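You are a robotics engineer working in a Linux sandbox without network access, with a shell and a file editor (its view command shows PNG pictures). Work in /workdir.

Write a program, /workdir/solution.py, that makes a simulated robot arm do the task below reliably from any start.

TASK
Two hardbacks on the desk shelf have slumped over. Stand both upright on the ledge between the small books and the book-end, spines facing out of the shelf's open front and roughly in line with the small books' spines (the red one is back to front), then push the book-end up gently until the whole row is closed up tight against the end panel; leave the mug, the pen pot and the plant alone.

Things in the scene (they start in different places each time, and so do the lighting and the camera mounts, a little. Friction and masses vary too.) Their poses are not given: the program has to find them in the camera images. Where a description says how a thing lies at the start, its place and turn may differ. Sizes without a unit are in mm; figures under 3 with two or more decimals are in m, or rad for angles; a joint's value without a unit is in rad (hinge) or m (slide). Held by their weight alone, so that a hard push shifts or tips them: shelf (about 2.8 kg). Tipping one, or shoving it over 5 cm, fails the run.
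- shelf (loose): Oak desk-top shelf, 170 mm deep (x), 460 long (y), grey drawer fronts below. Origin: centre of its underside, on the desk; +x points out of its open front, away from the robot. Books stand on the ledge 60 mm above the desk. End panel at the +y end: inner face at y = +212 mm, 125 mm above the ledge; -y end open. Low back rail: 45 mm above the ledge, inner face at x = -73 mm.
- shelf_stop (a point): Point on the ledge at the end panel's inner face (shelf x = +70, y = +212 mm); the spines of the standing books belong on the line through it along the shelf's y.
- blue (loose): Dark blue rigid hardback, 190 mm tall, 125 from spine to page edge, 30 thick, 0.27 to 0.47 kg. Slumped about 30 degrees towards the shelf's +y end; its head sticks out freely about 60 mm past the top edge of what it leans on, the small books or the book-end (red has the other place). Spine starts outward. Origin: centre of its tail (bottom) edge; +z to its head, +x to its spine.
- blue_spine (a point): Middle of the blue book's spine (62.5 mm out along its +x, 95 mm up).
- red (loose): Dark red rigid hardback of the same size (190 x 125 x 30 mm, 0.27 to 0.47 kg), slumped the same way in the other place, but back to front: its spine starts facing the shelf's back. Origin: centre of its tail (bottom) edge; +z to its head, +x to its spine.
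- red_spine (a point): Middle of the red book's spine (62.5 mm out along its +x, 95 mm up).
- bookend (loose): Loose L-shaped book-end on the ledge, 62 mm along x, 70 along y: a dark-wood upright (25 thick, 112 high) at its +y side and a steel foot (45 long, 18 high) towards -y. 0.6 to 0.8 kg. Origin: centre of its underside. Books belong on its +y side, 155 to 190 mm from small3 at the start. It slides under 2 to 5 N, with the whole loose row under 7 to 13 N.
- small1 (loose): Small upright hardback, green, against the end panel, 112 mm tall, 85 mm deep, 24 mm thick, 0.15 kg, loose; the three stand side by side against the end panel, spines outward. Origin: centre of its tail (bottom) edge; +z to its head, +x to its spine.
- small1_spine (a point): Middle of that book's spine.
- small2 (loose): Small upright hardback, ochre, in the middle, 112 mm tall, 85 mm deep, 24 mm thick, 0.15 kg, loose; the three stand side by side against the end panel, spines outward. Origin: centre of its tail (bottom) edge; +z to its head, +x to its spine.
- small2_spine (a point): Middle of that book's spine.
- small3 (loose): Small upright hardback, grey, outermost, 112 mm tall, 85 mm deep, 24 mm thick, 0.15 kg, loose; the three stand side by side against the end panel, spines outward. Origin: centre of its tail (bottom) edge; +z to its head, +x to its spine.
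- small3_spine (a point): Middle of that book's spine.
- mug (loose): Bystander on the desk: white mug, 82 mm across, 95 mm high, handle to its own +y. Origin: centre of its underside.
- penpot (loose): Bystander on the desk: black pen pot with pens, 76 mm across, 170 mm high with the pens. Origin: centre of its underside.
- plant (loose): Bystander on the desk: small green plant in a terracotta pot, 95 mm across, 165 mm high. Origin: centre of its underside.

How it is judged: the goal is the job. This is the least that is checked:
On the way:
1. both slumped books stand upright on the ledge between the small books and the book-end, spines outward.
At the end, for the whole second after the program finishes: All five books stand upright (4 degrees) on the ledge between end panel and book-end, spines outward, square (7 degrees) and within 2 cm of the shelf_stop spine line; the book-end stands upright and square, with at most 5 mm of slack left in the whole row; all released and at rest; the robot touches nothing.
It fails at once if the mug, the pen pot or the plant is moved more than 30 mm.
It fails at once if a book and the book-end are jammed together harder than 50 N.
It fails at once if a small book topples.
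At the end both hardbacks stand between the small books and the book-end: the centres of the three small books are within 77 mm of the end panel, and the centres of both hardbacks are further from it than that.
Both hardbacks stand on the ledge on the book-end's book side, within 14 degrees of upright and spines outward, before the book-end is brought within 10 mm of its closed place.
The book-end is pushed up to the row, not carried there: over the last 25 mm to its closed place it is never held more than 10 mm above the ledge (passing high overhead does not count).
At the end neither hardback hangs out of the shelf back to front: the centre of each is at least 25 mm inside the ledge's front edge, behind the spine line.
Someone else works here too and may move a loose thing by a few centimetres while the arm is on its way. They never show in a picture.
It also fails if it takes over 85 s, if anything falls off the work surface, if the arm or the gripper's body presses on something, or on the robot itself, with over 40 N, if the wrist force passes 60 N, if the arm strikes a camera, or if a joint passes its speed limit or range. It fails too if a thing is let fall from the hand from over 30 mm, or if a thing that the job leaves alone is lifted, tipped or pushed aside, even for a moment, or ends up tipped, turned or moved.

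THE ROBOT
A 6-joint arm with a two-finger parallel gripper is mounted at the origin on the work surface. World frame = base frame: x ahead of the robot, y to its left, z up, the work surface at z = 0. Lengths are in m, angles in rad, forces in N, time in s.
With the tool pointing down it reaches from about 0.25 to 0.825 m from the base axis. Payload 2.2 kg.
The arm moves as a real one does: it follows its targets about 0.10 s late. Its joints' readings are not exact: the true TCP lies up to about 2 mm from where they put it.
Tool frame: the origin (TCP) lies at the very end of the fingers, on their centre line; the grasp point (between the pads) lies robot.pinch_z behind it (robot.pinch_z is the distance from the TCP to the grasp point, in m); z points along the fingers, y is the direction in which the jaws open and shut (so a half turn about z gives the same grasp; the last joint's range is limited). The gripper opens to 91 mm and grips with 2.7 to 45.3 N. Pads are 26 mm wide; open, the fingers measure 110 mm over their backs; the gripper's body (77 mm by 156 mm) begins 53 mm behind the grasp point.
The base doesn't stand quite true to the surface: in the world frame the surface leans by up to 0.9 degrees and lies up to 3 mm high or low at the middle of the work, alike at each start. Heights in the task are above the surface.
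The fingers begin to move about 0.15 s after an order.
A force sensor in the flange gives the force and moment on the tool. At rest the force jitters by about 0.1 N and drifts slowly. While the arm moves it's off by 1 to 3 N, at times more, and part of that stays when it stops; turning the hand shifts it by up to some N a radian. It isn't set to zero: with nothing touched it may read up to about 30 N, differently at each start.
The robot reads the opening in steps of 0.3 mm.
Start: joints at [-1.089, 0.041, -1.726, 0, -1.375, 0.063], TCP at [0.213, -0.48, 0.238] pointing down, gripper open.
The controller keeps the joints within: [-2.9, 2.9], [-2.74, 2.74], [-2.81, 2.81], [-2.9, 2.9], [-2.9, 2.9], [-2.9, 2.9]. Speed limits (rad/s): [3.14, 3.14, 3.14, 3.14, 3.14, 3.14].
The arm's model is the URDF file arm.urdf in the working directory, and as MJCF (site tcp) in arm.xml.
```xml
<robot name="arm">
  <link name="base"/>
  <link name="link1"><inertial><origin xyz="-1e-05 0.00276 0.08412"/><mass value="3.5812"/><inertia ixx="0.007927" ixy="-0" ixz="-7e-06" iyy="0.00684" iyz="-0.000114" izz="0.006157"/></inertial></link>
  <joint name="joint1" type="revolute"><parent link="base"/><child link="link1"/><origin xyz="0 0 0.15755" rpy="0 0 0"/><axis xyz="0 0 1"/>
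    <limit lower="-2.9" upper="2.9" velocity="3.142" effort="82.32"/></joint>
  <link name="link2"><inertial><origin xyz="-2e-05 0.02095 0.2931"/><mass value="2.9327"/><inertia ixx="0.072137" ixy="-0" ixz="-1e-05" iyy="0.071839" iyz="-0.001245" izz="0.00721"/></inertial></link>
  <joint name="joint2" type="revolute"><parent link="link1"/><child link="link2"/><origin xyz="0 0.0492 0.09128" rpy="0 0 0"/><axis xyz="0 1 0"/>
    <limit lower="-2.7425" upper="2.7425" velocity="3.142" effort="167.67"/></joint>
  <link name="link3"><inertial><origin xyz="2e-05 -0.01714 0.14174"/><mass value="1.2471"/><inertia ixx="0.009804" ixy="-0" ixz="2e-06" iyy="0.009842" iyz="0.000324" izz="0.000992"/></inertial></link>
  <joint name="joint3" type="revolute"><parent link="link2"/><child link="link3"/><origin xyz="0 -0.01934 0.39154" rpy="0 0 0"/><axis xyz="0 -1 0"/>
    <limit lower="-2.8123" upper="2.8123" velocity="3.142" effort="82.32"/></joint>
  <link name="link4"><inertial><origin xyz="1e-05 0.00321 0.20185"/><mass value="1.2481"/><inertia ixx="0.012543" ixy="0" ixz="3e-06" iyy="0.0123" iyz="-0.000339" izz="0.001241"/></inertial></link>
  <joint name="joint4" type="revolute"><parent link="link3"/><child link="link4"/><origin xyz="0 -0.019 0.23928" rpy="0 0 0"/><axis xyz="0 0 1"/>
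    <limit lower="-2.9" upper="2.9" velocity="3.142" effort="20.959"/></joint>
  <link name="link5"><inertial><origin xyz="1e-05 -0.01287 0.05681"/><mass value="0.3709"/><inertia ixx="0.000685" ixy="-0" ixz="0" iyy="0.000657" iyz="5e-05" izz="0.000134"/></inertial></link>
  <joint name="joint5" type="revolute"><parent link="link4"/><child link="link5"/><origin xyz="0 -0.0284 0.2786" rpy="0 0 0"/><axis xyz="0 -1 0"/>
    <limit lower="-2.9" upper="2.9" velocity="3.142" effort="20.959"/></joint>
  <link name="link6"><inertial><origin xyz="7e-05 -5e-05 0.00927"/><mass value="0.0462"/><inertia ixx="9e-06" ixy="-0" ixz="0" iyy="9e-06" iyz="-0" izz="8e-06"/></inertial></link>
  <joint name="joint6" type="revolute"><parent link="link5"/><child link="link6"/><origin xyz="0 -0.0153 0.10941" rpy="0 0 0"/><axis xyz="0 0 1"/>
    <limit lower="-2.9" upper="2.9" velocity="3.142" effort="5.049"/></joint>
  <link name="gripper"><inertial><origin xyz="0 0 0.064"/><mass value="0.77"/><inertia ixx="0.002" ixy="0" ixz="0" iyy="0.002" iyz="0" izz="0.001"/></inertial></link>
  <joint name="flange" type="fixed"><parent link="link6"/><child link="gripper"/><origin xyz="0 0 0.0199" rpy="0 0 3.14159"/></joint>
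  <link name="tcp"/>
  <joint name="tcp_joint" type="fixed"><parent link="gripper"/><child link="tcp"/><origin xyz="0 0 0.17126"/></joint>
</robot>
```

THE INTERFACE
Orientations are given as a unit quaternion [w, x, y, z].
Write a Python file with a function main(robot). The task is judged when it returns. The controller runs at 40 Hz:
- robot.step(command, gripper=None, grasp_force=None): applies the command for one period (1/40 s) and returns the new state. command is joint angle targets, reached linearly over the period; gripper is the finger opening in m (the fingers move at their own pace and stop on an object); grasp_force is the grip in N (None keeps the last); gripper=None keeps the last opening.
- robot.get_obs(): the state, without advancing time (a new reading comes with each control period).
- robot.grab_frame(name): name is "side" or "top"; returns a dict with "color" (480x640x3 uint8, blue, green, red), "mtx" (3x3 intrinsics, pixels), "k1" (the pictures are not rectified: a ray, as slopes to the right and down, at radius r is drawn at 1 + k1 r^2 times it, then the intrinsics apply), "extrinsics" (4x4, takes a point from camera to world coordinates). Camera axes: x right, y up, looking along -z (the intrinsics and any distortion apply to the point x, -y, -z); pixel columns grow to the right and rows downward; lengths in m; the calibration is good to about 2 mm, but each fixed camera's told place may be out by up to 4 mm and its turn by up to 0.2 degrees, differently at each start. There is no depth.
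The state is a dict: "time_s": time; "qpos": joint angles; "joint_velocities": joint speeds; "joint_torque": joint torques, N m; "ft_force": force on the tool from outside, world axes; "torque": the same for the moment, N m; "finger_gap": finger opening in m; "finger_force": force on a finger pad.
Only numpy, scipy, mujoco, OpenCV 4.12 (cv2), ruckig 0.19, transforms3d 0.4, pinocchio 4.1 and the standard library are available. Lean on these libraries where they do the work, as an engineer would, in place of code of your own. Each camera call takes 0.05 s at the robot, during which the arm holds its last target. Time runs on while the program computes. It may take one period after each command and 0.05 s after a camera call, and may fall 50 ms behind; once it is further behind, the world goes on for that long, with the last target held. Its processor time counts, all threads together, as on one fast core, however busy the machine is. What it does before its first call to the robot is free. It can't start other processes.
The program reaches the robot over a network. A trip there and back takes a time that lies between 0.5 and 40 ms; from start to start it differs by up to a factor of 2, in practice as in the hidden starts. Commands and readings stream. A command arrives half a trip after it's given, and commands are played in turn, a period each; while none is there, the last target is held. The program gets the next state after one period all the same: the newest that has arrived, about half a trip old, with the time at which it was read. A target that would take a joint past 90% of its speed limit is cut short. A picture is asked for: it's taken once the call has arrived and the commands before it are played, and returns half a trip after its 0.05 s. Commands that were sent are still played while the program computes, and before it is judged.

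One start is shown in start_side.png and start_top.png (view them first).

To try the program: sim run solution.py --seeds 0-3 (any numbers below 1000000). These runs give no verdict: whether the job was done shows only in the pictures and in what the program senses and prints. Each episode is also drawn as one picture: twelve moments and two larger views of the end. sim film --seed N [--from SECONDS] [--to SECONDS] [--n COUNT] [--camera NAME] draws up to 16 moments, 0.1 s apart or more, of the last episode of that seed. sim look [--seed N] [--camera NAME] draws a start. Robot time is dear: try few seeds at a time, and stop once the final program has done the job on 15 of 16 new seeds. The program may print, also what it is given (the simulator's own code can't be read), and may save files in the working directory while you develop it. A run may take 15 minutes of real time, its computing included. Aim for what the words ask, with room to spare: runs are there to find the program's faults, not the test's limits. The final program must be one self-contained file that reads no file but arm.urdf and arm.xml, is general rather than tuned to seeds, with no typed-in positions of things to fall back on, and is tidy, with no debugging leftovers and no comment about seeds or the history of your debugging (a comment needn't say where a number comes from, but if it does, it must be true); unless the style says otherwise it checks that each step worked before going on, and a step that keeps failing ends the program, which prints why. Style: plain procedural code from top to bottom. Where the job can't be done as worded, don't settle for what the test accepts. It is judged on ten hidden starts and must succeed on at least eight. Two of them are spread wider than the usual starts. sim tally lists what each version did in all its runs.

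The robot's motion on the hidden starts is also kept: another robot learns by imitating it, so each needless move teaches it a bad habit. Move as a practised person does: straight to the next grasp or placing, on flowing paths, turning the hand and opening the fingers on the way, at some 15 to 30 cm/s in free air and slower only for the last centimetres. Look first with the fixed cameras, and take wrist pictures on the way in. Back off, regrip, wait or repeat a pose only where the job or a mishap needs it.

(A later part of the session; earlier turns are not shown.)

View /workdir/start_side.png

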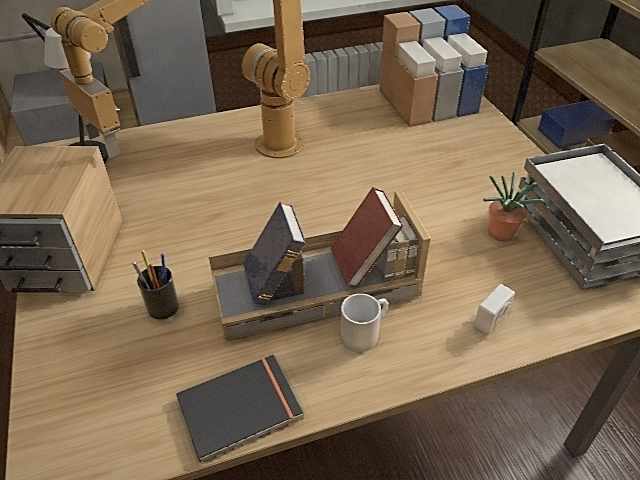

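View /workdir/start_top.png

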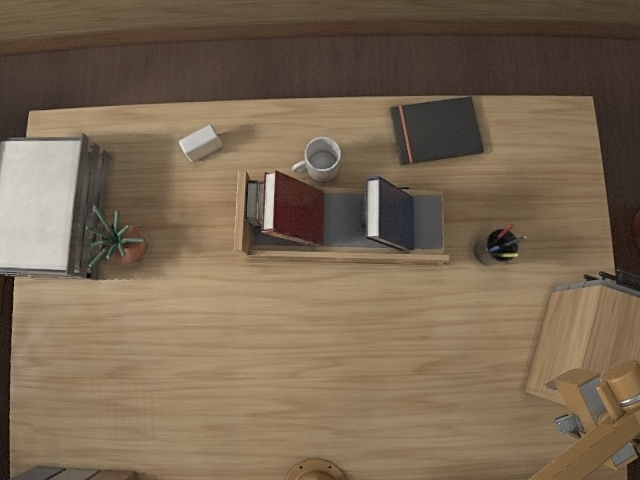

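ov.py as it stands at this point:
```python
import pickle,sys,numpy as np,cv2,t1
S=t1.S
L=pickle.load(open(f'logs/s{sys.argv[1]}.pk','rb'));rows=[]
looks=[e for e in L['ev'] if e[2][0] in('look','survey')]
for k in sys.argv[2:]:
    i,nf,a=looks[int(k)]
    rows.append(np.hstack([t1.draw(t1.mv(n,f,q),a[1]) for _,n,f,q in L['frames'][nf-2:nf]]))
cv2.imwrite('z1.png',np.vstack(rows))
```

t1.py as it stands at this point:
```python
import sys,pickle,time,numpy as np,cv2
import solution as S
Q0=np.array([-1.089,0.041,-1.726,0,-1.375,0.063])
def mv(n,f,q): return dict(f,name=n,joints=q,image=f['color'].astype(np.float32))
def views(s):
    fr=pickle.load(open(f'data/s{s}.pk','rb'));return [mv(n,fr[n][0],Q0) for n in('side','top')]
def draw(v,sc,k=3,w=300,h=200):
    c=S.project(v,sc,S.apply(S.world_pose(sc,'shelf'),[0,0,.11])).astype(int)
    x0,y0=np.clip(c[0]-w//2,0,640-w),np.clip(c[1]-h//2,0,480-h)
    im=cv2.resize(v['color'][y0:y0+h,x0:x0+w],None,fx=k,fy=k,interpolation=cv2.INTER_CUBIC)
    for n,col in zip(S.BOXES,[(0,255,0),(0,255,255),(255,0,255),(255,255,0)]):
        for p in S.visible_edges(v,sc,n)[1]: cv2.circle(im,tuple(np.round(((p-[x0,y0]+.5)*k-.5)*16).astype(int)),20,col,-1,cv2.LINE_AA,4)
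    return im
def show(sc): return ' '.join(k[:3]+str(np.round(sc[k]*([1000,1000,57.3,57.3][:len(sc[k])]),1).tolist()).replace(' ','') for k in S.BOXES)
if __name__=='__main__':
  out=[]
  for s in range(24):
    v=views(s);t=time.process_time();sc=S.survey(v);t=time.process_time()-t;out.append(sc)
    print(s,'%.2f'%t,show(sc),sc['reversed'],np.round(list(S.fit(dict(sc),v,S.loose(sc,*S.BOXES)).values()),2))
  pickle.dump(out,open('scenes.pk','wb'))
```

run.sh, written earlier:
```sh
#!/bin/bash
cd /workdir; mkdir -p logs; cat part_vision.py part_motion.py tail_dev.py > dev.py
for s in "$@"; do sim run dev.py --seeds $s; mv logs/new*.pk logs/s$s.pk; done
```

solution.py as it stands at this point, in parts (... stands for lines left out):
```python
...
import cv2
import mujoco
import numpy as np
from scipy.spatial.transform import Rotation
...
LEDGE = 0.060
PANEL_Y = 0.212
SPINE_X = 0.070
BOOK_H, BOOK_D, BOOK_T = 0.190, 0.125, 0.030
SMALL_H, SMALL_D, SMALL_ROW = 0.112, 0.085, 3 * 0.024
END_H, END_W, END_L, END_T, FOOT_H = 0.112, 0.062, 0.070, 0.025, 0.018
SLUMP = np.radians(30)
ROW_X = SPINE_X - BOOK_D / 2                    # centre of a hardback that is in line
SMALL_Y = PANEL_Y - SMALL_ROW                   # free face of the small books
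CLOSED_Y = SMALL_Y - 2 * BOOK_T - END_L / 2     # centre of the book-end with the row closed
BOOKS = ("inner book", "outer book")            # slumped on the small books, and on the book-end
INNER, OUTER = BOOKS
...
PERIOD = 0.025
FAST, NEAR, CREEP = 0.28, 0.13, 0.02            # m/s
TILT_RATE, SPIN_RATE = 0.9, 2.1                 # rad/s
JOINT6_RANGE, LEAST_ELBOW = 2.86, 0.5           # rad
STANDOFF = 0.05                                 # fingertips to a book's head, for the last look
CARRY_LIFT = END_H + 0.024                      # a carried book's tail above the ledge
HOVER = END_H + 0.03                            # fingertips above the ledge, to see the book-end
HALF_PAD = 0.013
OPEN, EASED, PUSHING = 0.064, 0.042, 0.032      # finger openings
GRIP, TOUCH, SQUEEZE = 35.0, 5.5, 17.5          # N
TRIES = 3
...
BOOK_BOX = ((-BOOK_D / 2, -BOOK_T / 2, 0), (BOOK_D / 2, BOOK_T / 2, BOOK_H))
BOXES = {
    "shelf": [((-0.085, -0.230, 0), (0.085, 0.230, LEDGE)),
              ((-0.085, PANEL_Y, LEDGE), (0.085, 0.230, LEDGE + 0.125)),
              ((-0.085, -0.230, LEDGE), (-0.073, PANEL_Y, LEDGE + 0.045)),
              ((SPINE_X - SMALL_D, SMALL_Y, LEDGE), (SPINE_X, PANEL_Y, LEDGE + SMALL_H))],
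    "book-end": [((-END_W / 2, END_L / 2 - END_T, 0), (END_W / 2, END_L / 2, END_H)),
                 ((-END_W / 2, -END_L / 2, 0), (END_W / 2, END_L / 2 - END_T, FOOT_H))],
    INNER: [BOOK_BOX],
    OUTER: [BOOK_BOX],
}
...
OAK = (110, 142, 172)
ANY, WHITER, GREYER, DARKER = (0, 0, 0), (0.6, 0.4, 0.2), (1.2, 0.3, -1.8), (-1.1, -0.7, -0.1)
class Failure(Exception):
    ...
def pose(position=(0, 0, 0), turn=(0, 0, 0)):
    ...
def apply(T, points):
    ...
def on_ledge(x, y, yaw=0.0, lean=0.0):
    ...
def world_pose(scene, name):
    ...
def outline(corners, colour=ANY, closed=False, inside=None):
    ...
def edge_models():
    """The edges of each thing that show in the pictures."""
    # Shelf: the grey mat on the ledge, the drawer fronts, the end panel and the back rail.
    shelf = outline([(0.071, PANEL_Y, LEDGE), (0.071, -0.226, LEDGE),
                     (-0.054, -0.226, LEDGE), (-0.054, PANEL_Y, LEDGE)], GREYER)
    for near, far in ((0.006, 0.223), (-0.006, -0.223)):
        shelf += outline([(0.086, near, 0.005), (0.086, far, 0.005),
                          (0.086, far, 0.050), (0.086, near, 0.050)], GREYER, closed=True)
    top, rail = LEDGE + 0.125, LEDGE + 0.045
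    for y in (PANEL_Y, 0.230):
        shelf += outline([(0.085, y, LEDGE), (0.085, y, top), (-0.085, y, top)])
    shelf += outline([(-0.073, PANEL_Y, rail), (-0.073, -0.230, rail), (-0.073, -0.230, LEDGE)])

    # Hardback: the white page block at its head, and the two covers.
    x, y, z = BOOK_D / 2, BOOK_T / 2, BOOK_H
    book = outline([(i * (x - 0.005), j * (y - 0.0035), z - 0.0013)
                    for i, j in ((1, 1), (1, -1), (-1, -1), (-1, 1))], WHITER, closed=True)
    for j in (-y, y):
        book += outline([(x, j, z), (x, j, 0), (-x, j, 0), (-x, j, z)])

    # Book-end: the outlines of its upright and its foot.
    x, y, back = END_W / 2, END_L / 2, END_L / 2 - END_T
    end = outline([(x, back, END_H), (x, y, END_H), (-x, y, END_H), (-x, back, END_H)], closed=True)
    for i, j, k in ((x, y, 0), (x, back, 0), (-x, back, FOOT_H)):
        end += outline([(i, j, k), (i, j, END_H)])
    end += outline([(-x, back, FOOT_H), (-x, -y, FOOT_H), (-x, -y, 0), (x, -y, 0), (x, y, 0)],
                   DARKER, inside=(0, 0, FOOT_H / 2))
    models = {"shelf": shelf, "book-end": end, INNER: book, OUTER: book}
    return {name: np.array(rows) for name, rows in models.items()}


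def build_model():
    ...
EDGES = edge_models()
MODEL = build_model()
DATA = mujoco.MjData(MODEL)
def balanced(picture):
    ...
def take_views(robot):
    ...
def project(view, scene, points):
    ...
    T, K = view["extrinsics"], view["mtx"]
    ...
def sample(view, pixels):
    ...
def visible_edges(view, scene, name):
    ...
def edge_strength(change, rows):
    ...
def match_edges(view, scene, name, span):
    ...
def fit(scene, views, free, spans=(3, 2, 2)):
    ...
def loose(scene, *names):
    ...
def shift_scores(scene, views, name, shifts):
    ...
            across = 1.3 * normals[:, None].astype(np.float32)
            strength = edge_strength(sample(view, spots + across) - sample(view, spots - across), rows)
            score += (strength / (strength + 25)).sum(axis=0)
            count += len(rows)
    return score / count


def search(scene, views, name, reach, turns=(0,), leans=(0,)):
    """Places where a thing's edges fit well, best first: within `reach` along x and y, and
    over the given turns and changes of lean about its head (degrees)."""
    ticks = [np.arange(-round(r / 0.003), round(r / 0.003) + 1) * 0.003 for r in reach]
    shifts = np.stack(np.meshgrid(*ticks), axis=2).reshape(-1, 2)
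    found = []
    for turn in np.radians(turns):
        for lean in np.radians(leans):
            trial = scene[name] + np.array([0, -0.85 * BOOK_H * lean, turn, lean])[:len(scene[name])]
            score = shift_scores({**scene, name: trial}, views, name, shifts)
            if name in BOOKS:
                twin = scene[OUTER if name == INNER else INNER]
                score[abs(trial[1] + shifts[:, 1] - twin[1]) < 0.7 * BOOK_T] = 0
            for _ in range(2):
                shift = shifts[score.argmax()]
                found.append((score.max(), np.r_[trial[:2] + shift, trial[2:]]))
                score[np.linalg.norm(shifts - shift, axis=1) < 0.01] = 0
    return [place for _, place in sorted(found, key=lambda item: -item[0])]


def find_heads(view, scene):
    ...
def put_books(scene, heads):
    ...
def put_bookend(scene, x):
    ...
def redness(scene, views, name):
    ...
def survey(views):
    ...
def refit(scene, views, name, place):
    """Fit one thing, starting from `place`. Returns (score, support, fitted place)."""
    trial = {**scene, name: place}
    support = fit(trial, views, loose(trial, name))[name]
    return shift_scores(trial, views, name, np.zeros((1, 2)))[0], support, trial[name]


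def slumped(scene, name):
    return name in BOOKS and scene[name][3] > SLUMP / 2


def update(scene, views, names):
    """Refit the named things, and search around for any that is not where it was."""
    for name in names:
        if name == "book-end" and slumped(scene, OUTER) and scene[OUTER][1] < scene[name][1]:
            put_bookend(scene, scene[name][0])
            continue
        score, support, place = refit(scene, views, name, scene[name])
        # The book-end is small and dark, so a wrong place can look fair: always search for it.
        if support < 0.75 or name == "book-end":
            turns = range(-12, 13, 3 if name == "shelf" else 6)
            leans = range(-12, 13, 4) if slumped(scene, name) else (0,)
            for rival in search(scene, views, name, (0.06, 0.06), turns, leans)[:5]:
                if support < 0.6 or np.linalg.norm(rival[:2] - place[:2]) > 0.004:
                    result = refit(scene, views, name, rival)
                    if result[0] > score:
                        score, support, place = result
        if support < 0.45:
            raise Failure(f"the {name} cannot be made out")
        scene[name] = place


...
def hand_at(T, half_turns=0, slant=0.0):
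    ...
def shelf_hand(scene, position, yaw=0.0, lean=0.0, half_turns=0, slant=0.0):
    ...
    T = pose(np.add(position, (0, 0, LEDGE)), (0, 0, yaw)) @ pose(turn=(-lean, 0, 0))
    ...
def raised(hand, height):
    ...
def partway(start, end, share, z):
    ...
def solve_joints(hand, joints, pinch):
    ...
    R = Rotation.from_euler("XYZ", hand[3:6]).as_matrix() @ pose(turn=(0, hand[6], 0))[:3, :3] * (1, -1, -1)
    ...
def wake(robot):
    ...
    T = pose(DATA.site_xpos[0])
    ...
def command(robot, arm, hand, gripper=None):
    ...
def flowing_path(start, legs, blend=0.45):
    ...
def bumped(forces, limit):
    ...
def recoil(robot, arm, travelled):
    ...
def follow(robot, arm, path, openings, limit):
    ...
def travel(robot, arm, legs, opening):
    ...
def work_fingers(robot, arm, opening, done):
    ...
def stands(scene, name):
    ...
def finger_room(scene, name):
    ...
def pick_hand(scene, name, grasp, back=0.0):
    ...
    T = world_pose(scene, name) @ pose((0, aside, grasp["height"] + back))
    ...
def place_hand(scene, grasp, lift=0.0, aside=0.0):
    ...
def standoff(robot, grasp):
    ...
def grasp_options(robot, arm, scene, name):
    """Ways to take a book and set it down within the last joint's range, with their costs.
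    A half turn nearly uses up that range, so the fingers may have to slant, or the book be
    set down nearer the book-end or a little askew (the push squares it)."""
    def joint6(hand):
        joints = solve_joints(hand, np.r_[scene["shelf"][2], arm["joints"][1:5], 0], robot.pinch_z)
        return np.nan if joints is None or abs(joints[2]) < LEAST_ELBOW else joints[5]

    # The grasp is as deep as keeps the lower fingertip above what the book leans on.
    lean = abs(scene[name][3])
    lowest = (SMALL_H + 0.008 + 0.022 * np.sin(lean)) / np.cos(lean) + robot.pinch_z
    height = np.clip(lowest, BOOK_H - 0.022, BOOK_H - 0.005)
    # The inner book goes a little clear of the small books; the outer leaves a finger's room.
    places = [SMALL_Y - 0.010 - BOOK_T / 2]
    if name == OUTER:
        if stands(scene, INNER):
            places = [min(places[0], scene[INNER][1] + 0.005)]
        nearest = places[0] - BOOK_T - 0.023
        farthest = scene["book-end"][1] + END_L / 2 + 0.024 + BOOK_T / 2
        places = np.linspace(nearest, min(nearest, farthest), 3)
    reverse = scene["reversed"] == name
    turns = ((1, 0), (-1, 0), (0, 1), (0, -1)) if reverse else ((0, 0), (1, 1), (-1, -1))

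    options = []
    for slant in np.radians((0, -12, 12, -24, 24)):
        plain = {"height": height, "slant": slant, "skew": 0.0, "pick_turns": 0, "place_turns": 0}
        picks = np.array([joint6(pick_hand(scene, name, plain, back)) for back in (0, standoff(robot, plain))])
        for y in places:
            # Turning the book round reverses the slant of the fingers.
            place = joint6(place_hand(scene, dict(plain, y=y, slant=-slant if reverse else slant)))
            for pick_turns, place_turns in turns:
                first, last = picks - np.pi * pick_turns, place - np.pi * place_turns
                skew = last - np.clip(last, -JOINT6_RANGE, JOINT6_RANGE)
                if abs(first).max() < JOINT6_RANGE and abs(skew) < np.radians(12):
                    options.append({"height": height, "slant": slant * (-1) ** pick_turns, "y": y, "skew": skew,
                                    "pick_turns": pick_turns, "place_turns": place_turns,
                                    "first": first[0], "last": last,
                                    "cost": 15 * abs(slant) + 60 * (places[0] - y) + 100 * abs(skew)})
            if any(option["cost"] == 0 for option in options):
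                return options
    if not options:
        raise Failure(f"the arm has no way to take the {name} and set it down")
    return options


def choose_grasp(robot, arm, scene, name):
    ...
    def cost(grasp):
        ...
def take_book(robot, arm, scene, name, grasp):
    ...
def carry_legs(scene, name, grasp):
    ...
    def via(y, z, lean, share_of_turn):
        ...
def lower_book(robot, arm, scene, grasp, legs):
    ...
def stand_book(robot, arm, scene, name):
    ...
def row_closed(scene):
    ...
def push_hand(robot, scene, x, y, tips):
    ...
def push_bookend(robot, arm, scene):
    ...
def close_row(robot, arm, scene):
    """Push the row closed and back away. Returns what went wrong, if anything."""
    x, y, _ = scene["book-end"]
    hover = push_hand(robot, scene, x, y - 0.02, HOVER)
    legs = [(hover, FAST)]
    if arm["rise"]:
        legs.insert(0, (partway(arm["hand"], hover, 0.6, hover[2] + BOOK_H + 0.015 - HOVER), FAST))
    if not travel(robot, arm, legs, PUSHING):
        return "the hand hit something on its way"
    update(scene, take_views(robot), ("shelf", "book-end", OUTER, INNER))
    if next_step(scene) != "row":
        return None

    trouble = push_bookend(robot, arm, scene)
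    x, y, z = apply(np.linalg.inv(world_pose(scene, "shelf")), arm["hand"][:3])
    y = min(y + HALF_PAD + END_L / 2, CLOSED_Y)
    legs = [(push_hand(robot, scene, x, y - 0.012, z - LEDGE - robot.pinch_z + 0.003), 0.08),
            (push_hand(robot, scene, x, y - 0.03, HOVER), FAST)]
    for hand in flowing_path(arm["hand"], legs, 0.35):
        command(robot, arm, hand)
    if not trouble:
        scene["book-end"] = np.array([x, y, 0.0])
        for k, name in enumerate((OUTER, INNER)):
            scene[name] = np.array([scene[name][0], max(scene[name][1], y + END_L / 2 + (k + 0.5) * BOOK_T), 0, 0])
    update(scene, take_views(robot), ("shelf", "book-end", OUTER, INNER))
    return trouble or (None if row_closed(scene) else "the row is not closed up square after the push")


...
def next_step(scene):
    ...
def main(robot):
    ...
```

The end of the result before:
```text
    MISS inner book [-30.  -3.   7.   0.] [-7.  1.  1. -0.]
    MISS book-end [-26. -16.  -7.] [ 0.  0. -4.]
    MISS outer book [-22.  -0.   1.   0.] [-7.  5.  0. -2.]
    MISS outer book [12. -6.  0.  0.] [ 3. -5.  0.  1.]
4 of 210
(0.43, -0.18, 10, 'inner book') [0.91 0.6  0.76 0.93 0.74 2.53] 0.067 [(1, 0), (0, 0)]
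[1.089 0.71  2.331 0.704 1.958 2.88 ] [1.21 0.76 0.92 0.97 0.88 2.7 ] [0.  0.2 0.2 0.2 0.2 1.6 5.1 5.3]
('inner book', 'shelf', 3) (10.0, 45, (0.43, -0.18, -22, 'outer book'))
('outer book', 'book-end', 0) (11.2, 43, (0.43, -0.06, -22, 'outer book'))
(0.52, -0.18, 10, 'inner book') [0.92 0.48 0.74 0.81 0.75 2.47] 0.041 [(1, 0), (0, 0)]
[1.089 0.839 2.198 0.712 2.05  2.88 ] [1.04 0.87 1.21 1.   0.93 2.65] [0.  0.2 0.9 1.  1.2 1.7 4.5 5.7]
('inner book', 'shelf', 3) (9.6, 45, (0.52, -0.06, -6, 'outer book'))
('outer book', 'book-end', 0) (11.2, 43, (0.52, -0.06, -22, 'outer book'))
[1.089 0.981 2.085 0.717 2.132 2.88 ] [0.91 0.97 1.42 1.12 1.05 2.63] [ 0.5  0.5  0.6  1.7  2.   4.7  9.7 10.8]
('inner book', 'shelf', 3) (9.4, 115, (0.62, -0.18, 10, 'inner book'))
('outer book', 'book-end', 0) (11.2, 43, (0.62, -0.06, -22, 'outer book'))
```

```bash
cd /workdir; cat > ends.py <<'E'
import sys,glob,cv2,numpy as np,os
ims=[]
for s in sys.argv[1:]:
    f=max(glob.glob(f'pics/film_*_{s}.png'),key=os.path.getmtime);im=cv2.imread(f)
    a=im[675+110:675+350,120:480];b=im[675+100:675+340,600+170:600+530]
    im=cv2.resize(np.hstack([a,b]),None,fx=1.3,fy=1.3,interpolation=cv2.INTER_CUBIC);cv2.putText(im,s,(5,22),0,.8,(0,255,255),2);ims.append(im)
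cv2.imwrite('z1.png',np.vstack([np.hstack(ims[i:i+2]) for i in range(0,len(ims),2)]))
E
sim run solution.py --seeds 100-103; python3 ends.py 100 101 102 103
```

View /workdir/z1.png

```text
seed 100: ran (21.32 s, 0.6 s of it while the program computed)
  peaks (forces smoothed over 0.04 s; joint_speed as a share of its limit): {'wrist_N': 18.74, 'joint_speed': 0.8}
  printed:
    Done. As the cameras see it: 0.0 mm of slack, spines within 1 mm of the line and 0.3 degrees of square.
seed 101: ran (21.32 s, 0.23 s of it while the program computed)
  peaks (forces smoothed over 0.04 s; joint_speed as a share of its limit): {'wrist_N': 19.16, 'joint_speed': 0.8}
  printed:
    Done. As the cameras see it: 0.5 mm of slack, spines within 3 mm of the line and 0.6 degrees of square.
seed 102: ran (20.47 s, 0.24 s of it while the program computed)
  peaks (forces smoothed over 0.04 s; joint_speed as a share of its limit): {'wrist_N': 19.48, 'joint_speed': 0.81}
  printed:
    Done. As the cameras see it: 1.1 mm of slack, spines within 7 mm of the line and 0.1 degrees of square.
seed 103: ran (20.58 s, 0.45 s of it while the program computed)
  peaks (forces smoothed over 0.04 s; joint_speed as a share of its limit): {'wrist_N': 20.2, 'joint_speed': 0.82}
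  printed:
    Stopped: the outer book is out of place, with no room for a finger beside it.
seed 100 drawn, picture: /workdir/pics/film_40_100.png
seed 101 drawn, picture: /workdir/pics/film_40_101.png
seed 102 drawn, picture: /workdir/pics/film_40_102.png
seed 103 drawn, picture: /workdir/pics/film_40_103.png
4 run
```

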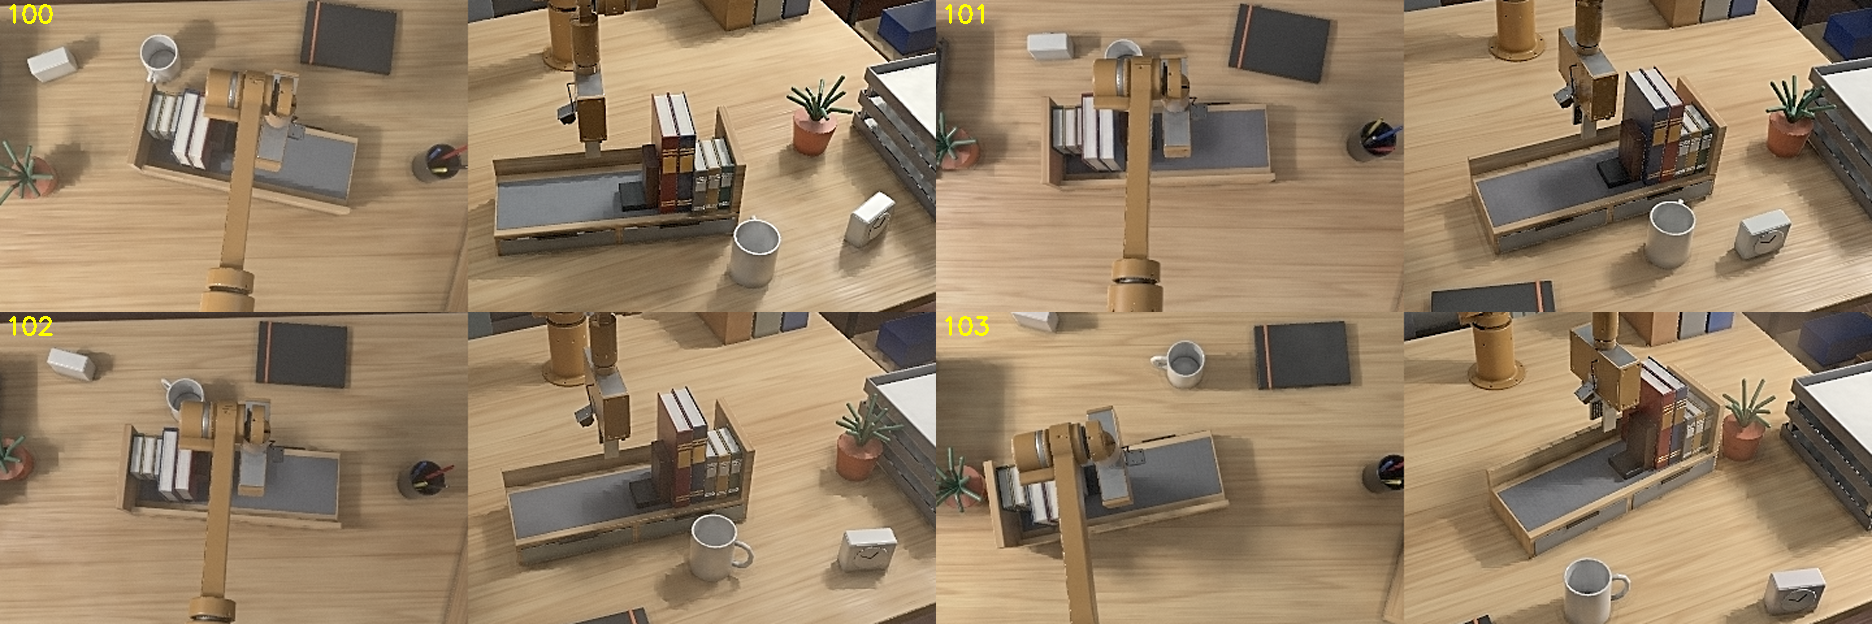

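```bash
cd /workdir; ./run.sh 103; python3 ov.py 103 2 3 4; python3 -c "
import pickle;L=pickle.load(open('logs/s103.pk','rb'));sc=L['ev'][0][2][1];print(sc['side'],sc['top'],sc['desk'])"
```

View /workdir/z1.png

```text
seed 103: ran (20.48 s, 0.38 s of it while the program computed)
  peaks (forces smoothed over 0.04 s; joint_speed as a share of its limit): {'wrist_N': 20.13, 'joint_speed': 0.82}
  printed:
    Stopped: the outer book is out of place, with no room for a finger beside it.
    0.00 survey she[492.7,89.8,10.6] boo[41.0,-75.7,0.0] inn[10.8,55.5,0.0,31.6] out[23.0,-141.8,-0.1,29.4] outer book
    3.52 look she[493.2,90.2,10.6] boo[41.0,-75.7,0.0] inn[10.4,55.9,-0.8,31.2] out[21.8,-142.3,-0.5,29.5]
    5.07 took 1>1 sl-0 y115 sk-0.2 h168 0.03 None
    6.69 touch True -1.08
    8.34 look she[493.1,90.3,10.7] boo[41.0,-76.2,0.0] inn[6.5,124.9,1.1,-1.3] out[21.8,-142.8,-0.5,29.6]
    9.82 took 1>0 sl-0 y62 sk0.0 h168 0.03 None
    13.07 touch True 0.747
    14.97 look she[492.9,90.1,10.5] boo[39.6,-72.2,-1.0] inn[8.3,125.9,-0.1,-1.8] out[7.0,65.8,0.1,-0.0]
    18.05 pushed None -0.066
    19.00 look she[492.8,90.1,10.5] boo[72.4,100.8,3.8] inn[9.5,120.0,1.2,1.0] out[3.1,93.4,0.7,0.1]
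seed 103 drawn, picture: /workdir/pics/film_41_103.png
1 run
[ 0.00209991  0.00176177 -0.0035585 ] [-0.00222839 -0.00175836  0.00147074] [ 0.00092789  0.00446052 -0.00395853]
```

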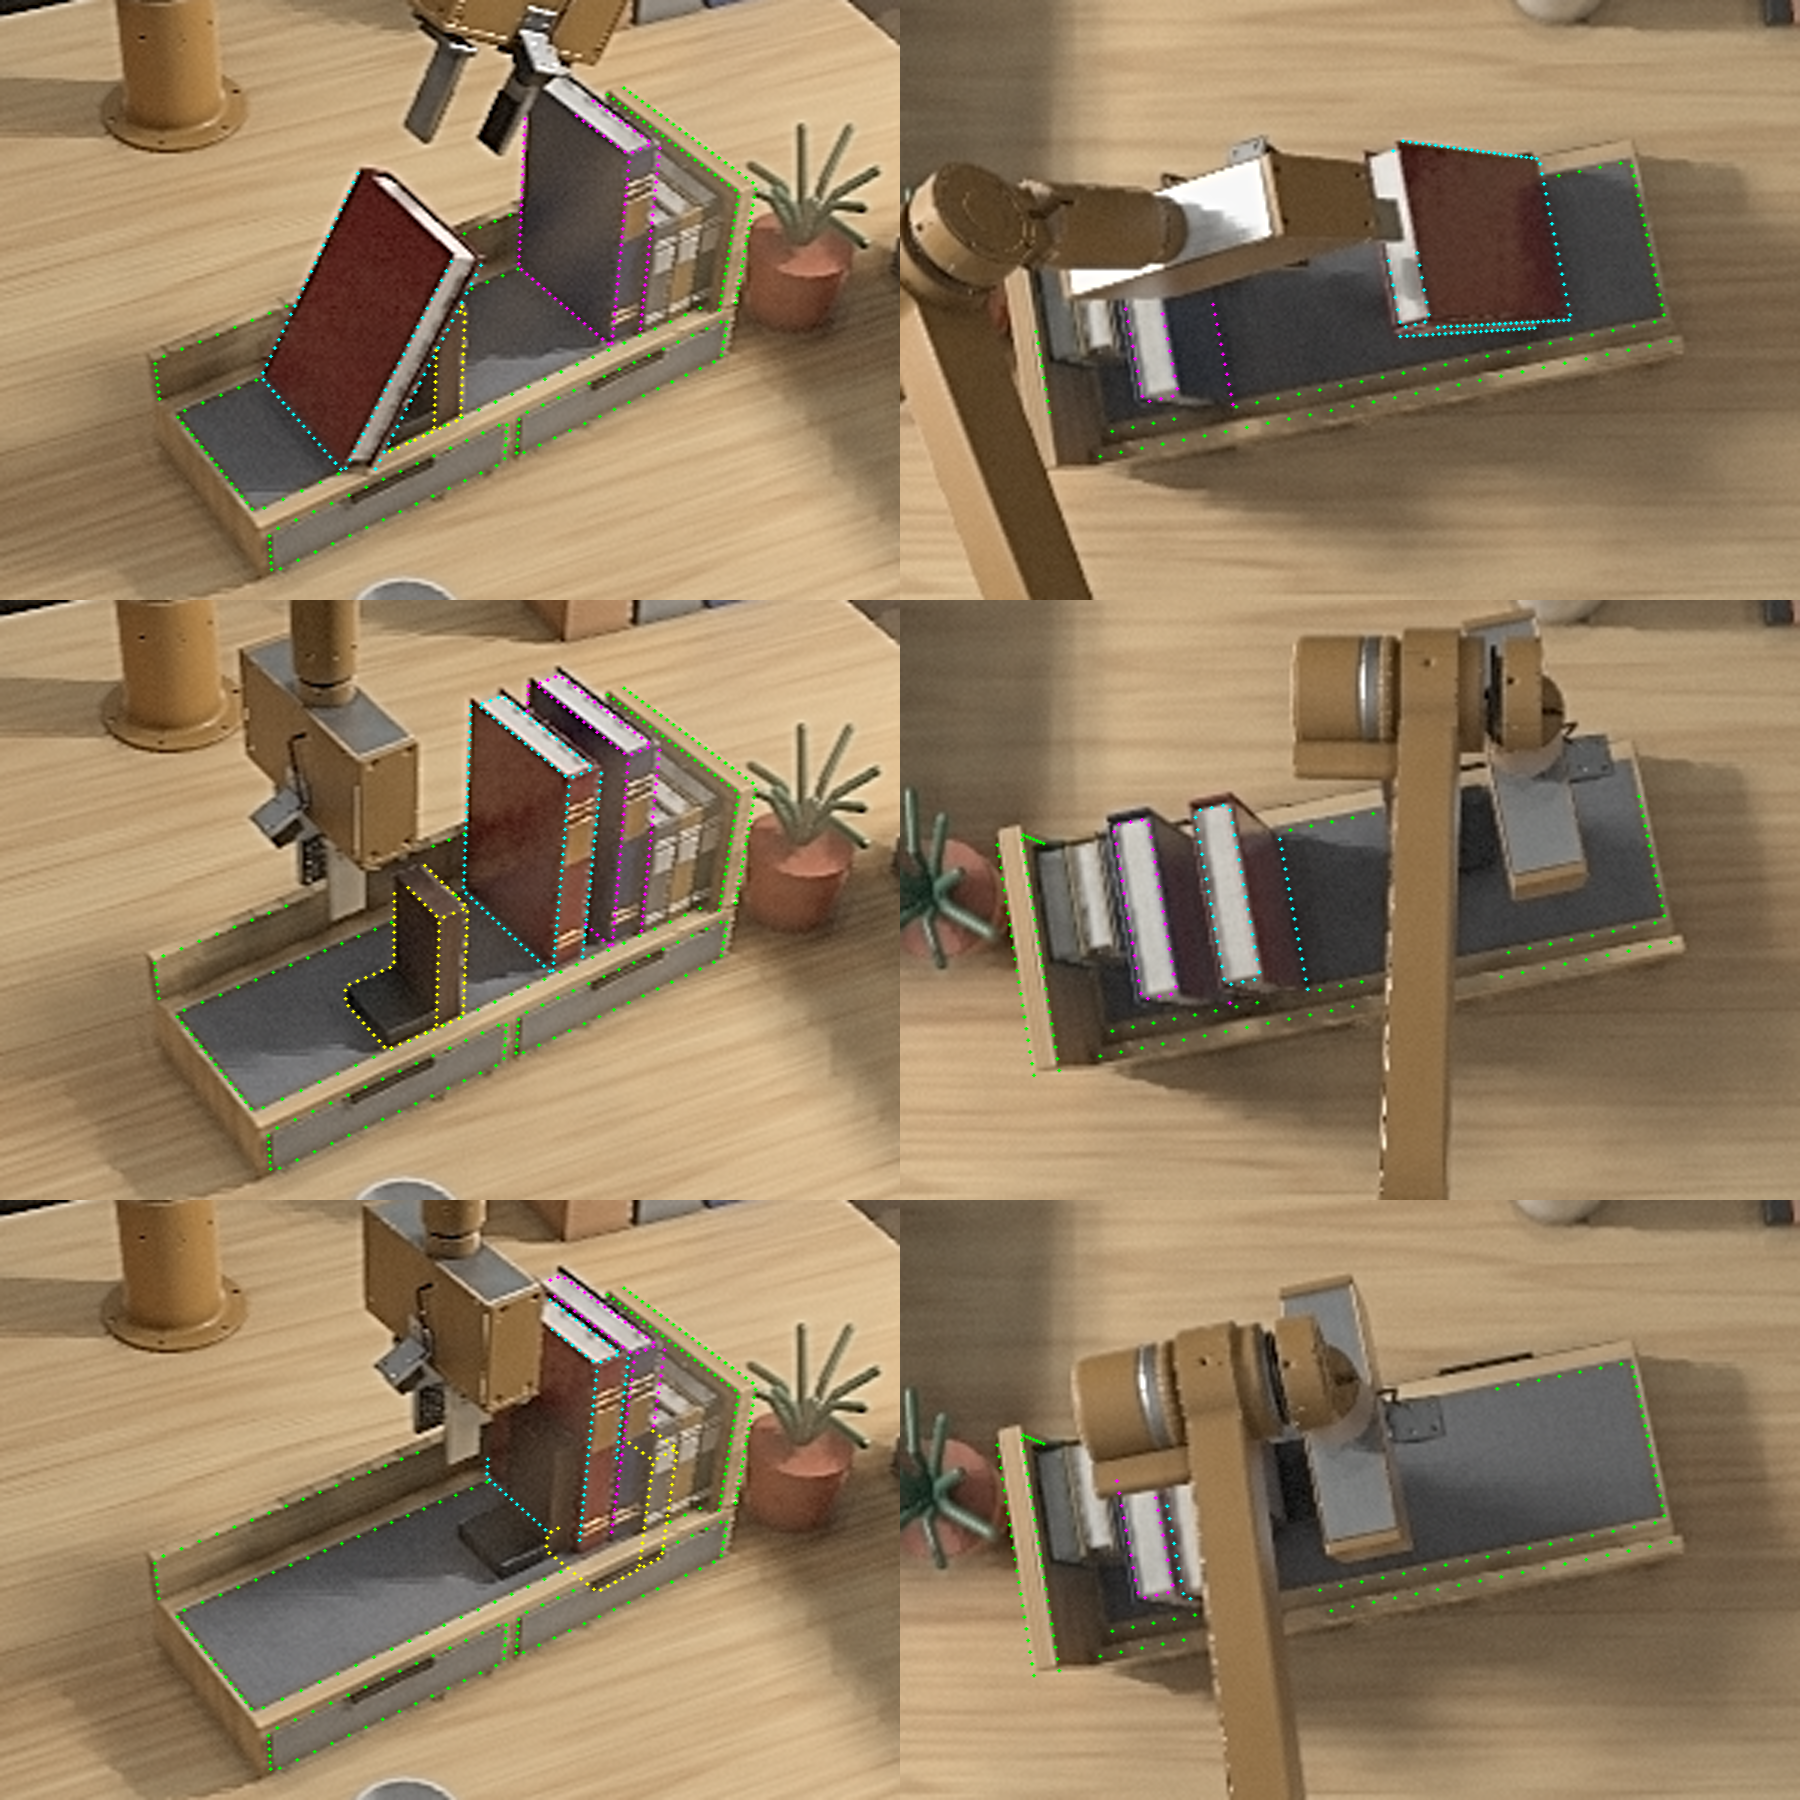

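```bash
cd /workdir; python3 - <<'E'
s=open('solution.py').read()
def rep(a,b):
    global s
    assert s.count(a)==1,(a,s.count(a)); s=s.replace(a,b)
rep('''            if name in BOOKS:
                twin = scene[OUTER if name == INNER else INNER]
                score[abs(trial[1] + shifts[:, 1] - twin[1]) < 0.7 * BOOK_T] = 0
''','''            score *= has_room(scene, name, *(trial[:2] + shifts).T)
''')
rep('''def search(''','''def slumped(scene, name):
    return name in BOOKS and scene[name][3] > SLUMP / 2


def has_room(scene, name, x, y):
    """Whether a thing could be at (x, y): on the ledge, and not inside a hardback."""
    if name == "shelf":
        return True
    if name in BOOKS:
        return abs(y - scene[OUTER if name == INNER else INNER][1]) > 0.7 * BOOK_T
    clear = slumped(scene, OUTER) | (y + END_L / 2 < scene[OUTER][1] - BOOK_T / 2 + 0.007)
    return clear & (x > -0.045) & (x < SPINE_X)


def search(''')
rep('''def slumped(scene, name):
    return name in BOOKS and scene[name][3] > SLUMP / 2


def update''','def update')
rep('''        score, support, place = refit(scene, views, name, scene[name])
''','''        score, support, place = refit(scene, views, name, scene[name])
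        score *= 1.1 if support > 0.6 else 1.0      # a fair fit only yields to a clearly better one
''')
rep('''    end += outline([(-x, back, FOOT_H), (-x, -y''','''    end += outline([(x, back, FOOT_H), (x, -y, FOOT_H), (-x, -y, FOOT_H)])
    end += outline([(-x, back, FOOT_H), (-x, -y''')
rep("SMALL_Y - 0.010 - BOOK_T","SMALL_Y - 0.012 - BOOK_T")
open('solution.py','w').write(s)
E
cat > t6.py <<'E'
import sys,glob,pickle,time,numpy as np,t1
S=t1.S;rng=np.random.default_rng(0);names={'bookend':'book-end','inner':S.INNER,'outer':S.OUTER};bad=tot=0
for f in sorted(glob.glob('old/*')+glob.glob('logs_b/s[467].pk')+glob.glob('logs_b/s1[07].pk')+glob.glob('logs/s1??.pk')):
    L=pickle.load(open(f,'rb'));lk=[e for e in L['ev'] if e[2][0]=='look'][-2:]
    for k,(i,nf,a) in enumerate(lk):
        v=[t1.mv(n,fr,q) for _,n,fr,q in L['frames'][nf-2:nf]]
        sc={names.get(n,n):x for n,x in a[1].items()}
        if S.slumped(sc,S.OUTER): continue
        if sc['book-end'][1]>0: sc['book-end']=np.array([.03,.045,0])
        S.update(sc,v,['shelf','book-end',S.OUTER,S.INNER]);n='book-end'
        s0,sup,_=S.refit(sc,v,n,sc[n]);riv=[S.refit(sc,v,n,p) for p in S.search(sc,v,n,(.06,.06),range(-12,13,6))[:8]]
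        riv=[r[0] for r in riv if np.linalg.norm(r[2][:2]-sc[n][:2])>.006]
        print(f,k,t1.show(sc),'score %.2f sup %.2f rival %.2f'%(s0,sup,max(riv,default=0)))
        for r in range(6):
            an=rng.uniform(0,6.28);d=np.r_[rng.uniform(.005,.05 if sc[n][1]<0 else .015)*np.array([np.cos(an),np.sin(an)]),np.radians(rng.uniform(-8,8))]
            p=dict(sc);p[n]=sc[n]+d;tot+=1
            try: S.update(p,v,[n]);e=p[n]-sc[n]
            except S.Failure: e=d*np.nan
            if not(abs(e[:2]).max()<.003 and abs(e[2])<.06): bad+=1;print('    MISS',np.round(d*[1e3,1e3,57]),np.round(e*[1e3,1e3,57]))
print(bad,tot)
E
export OMP_NUM_THREADS=1 OPENBLAS_NUM_THREADS=1; python3 t6.py; python3 t1.py | awk '{printf "%s ", $4}'
```

```text
logs/s103.pk 0 she[492.9,90.1,10.5] boo[39.4,-72.1,-1.1] inn[8.3,124.8,-0.1,-1.4] out[5.6,68.4,0.2,-0.8] score 0.56 sup 0.95 rival 0.40
logs/s103.pk 1 she[492.8,90.1,10.5] boo[24.4,45.8,-0.8] inn[7.1,126.2,1.4,-0.9] out[2.4,95.3,0.5,-0.5] score 0.40 sup 0.69 rival 0.38
    MISS [-7. -6.  8.] [-2. -1.  6.]
    MISS [12. -1.  2.] [13. -3.  2.]
    MISS [ -2. -10.  -3.] [13. -2.  4.]
logs_b/s10.pk 1 she[486.2,32.0,-10.2] boo[38.1,-61.9,-1.1] inn[8.8,117.2,0.0,-1.0] out[8.0,68.9,-0.0,-0.4] score 0.43 sup 0.88 rival 0.34
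logs_b/s17.pk 0 she[552.1,13.9,-3.7] boo[40.0,-60.6,-1.1] inn[8.2,117.7,0.1,-0.7] out[3.4,65.4,0.3,-0.4] score 0.54 sup 0.87 rival 0.36
logs_b/s17.pk 1 she[552.1,13.9,-3.7] boo[26.2,44.7,0.7] inn[8.3,125.6,0.2,-0.5] out[1.9,95.7,0.2,-0.5] score 0.46 sup 0.74 rival 0.39
logs_b/s4.pk 0 she[519.6,59.0,-12.2] boo[37.6,-57.5,-1.3] inn[6.7,111.4,-0.2,-0.8] out[6.3,60.4,-0.5,0.7] score 0.44 sup 0.86 rival 0.35
logs_b/s4.pk 1 she[519.6,59.0,-12.1] boo[24.3,44.3,0.3] inn[7.6,128.9,-0.4,-1.6] out[6.8,95.2,0.6,-0.2] score 0.40 sup 0.73 rival 0.34
logs_b/s6.pk 0 she[506.0,-136.3,-3.5] boo[40.0,-60.8,-1.1] inn[7.3,118.2,0.4,-0.7] out[7.4,8.8,4.4,-0.2] score 0.54 sup 0.92 rival 0.40
logs_b/s6.pk 1 she[505.9,-136.2,-3.4] boo[38.1,44.2,-0.9] inn[6.6,128.2,-0.2,-1.4] out[8.0,96.5,-0.0,-0.8] score 0.47 sup 0.80 rival 0.34
logs_b/s7.pk 0 she[492.9,71.1,-7.8] boo[30.2,-69.5,-2.1] inn[8.6,116.9,-0.2,-0.8] out[8.6,56.8,0.1,-0.4] score 0.51 sup 0.92 rival 0.41
logs_b/s7.pk 1 she[492.9,71.1,-7.8] boo[25.7,44.3,0.4] inn[8.6,126.3,-0.2,-1.0] out[10.1,94.2,0.0,-0.3] score 0.43 sup 0.75 rival 0.34
old/s0.pk 0 she[518.3,45.5,-13.9] boo[21.6,-63.7,-0.9] inn[12.4,119.8,-0.1,-0.9] out[10.2,67.2,-0.3,0.4] score 0.58 sup 0.95 rival 0.44
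old/s0.pk 1 she[518.3,45.5,-13.9] boo[21.6,44.3,-0.5] inn[11.9,125.3,-0.4,-0.6] out[10.0,96.1,-0.2,-0.8] score 0.47 sup 0.86 rival 0.40
    MISS [ 7. -7.  7.] [-1. -3.  4.]
    MISS [-7. -7. -5.] [-1. -3. -6.]
old/s1.pk 0 she[562.3,127.2,12.9] boo[36.0,-74.9,4.2] inn[7.3,124.6,0.1,-0.7] out[9.2,70.1,-0.2,-0.5] score 0.54 sup 0.78 rival 0.44
    MISS [-26. -38.  -7.] [-1.  1. -4.]
old/s1.pk 1 she[562.2,127.2,12.9] boo[37.1,44.3,-1.4] inn[7.9,125.3,0.1,-0.4] out[9.8,95.6,0.2,-0.6] score 0.54 sup 0.79 rival 0.43
    MISS [ 7.  6. -8.] [ 2.  2. -7.]
old/s14.pk 0 she[557.2,-30.1,10.4] boo[34.7,-70.9,0.6] inn[8.7,118.9,0.1,-0.5] out[6.4,-2.3,0.2,-0.4] score 0.59 sup 0.96 rival 0.46
old/s14.pk 1 she[557.1,-30.1,10.4] boo[36.3,43.9,0.6] inn[10.1,126.7,0.5,-1.0] out[6.8,95.3,0.6,-0.6] score 0.55 sup 0.78 rival 0.38
old/s3.pk 0 she[466.0,-36.7,2.4] boo[31.3,-63.6,-0.7] inn[7.9,118.0,0.1,-0.5] out[13.7,62.4,0.2,-0.4] score 0.43 sup 0.78 rival 0.39
old/s3.pk 1 she[465.8,-36.7,2.4] boo[32.7,44.6,-0.4] inn[7.4,121.7,0.2,0.3] out[14.3,94.0,-0.3,-0.3] score 0.48 sup 0.80 rival 0.40
old/s6.pk 0 she[506.0,-136.3,-3.4] boo[39.9,-60.8,-1.3] inn[6.8,119.6,-0.1,-0.7] out[7.4,5.1,4.0,0.0] score 0.52 sup 0.94 rival 0.39
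old/s6.pk 1 she[505.9,-136.2,-3.4] boo[37.3,42.1,2.8] inn[8.3,123.2,3.6,-0.9] out[-1.3,92.9,4.8,-1.2] score 0.46 sup 0.81 rival 0.35
    MISS [-6. -3.  8.] [-0. -2.  4.]
8 126
boo[20.2,-64.3,0.0] boo[33.6,-73.8,0.0] boo[32.2,-70.6,0.0] boo[29.8,-64.2,0.0] boo[35.6,-57.7,0.0] boo[37.7,-59.1,0.0] boo[38.9,-61.5,0.0] boo[26.9,-69.6,0.0] boo[24.7,-62.2,0.0] boo[39.1,-57.7,0.0] boo[35.5,-61.6,0.0] boo[21.6,-78.8,0.0] boo[27.0,-71.4,0.0] boo[30.4,-62.4,0.0] boo[34.6,-71.7,0.0] boo[36.9,-81.3,0.0] boo[35.3,-58.4,0.0] boo[41.9,-61.5,0.0] boo[40.6,-59.2,0.0] boo[30.6,-64.3,0.0] boo[20.9,-80.5,0.0] boo[22.4,-61.2,0.0] boo[25.2,-75.9,0.0] boo[28.7,-74.0,0.0]
```

```bash
cd /workdir; python3 - <<'E'
s=open('solution.py').read()
def rep(a,b):
    global s
    assert s.count(a)==1,(a,s.count(a)); s=s.replace(a,b)
rep('''def update(scene, views, names):
    """Refit the named things, and search around for any that is not where it was."""''','''def update(scene, views, names, enough=0.75):
    """Refit the named things, and search around for any with less than `enough` support."""''')
rep('''        # The book-end is small and dark, so a wrong place can look fair: always search for it.
        if support < 0.75 or name == "book-end":
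''','''        if support < enough:
''')
rep('''    update(scene, take_views(robot), ("shelf", "book-end", OUTER, INNER))
    if next_step''','''    views = take_views(robot)
    update(scene, views, ("shelf", OUTER, INNER))
    update(scene, views, ("book-end",), enough=np.inf)  # it is dark, so a wrong place can look fair
    if next_step''')
rep('''    update(scene, take_views(robot), ("shelf", "book-end", OUTER, INNER))
    return''','''    update(scene, take_views(robot), ("shelf", OUTER, INNER, "book-end"), enough=0.55)
    return''')
open('solution.py','w').write(s)
E
awk 'length>115{print FILENAME": "FNR" "length}' solution.py; sim run solution.py --seeds 200-203; python3 ends.py 200 201 202 203
```

View /workdir/z1.png

```text
seed 200: ran (21.57 s, 0.28 s of it while the program computed)
  peaks (forces smoothed over 0.04 s; joint_speed as a share of its limit): {'wrist_N': 20.63, 'joint_speed': 0.68}
  printed:
    Done. As the cameras see it: 0.2 mm of slack, spines within 1 mm of the line and 0.4 degrees of square.
seed 201: ran (20.86 s, 0.3 s of it while the program computed)
  peaks (forces smoothed over 0.04 s; joint_speed as a share of its limit): {'wrist_N': 18.18, 'joint_speed': 0.82}
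  printed:
    Done. As the cameras see it: 0.3 mm of slack, spines within 6 mm of the line and 0.2 degrees of square.
seed 202: ran (22.22 s, 0.26 s of it while the program computed)
  peaks (forces smoothed over 0.04 s; joint_speed as a share of its limit): {'wrist_N': 19.51, 'joint_speed': 0.77}
  printed:
    Done. As the cameras see it: 0.0 mm of slack, spines within 4 mm of the line and 0.3 degrees of square.
seed 203: ran (20.87 s, 0.24 s of it while the program computed)
  peaks (forces smoothed over 0.04 s; joint_speed as a share of its limit): {'wrist_N': 19.5, 'joint_speed': 0.8}
  printed:
    Done. As the cameras see it: 1.1 mm of slack, spines within 2 mm of the line and 0.6 degrees of square.
seed 200 drawn, picture: /workdir/pics/film_45_200.png
seed 201 drawn, picture: /workdir/pics/film_45_201.png
seed 202 drawn, picture: /workdir/pics/film_45_202.png
seed 203 drawn, picture: /workdir/pics/film_45_203.png
4 run
```

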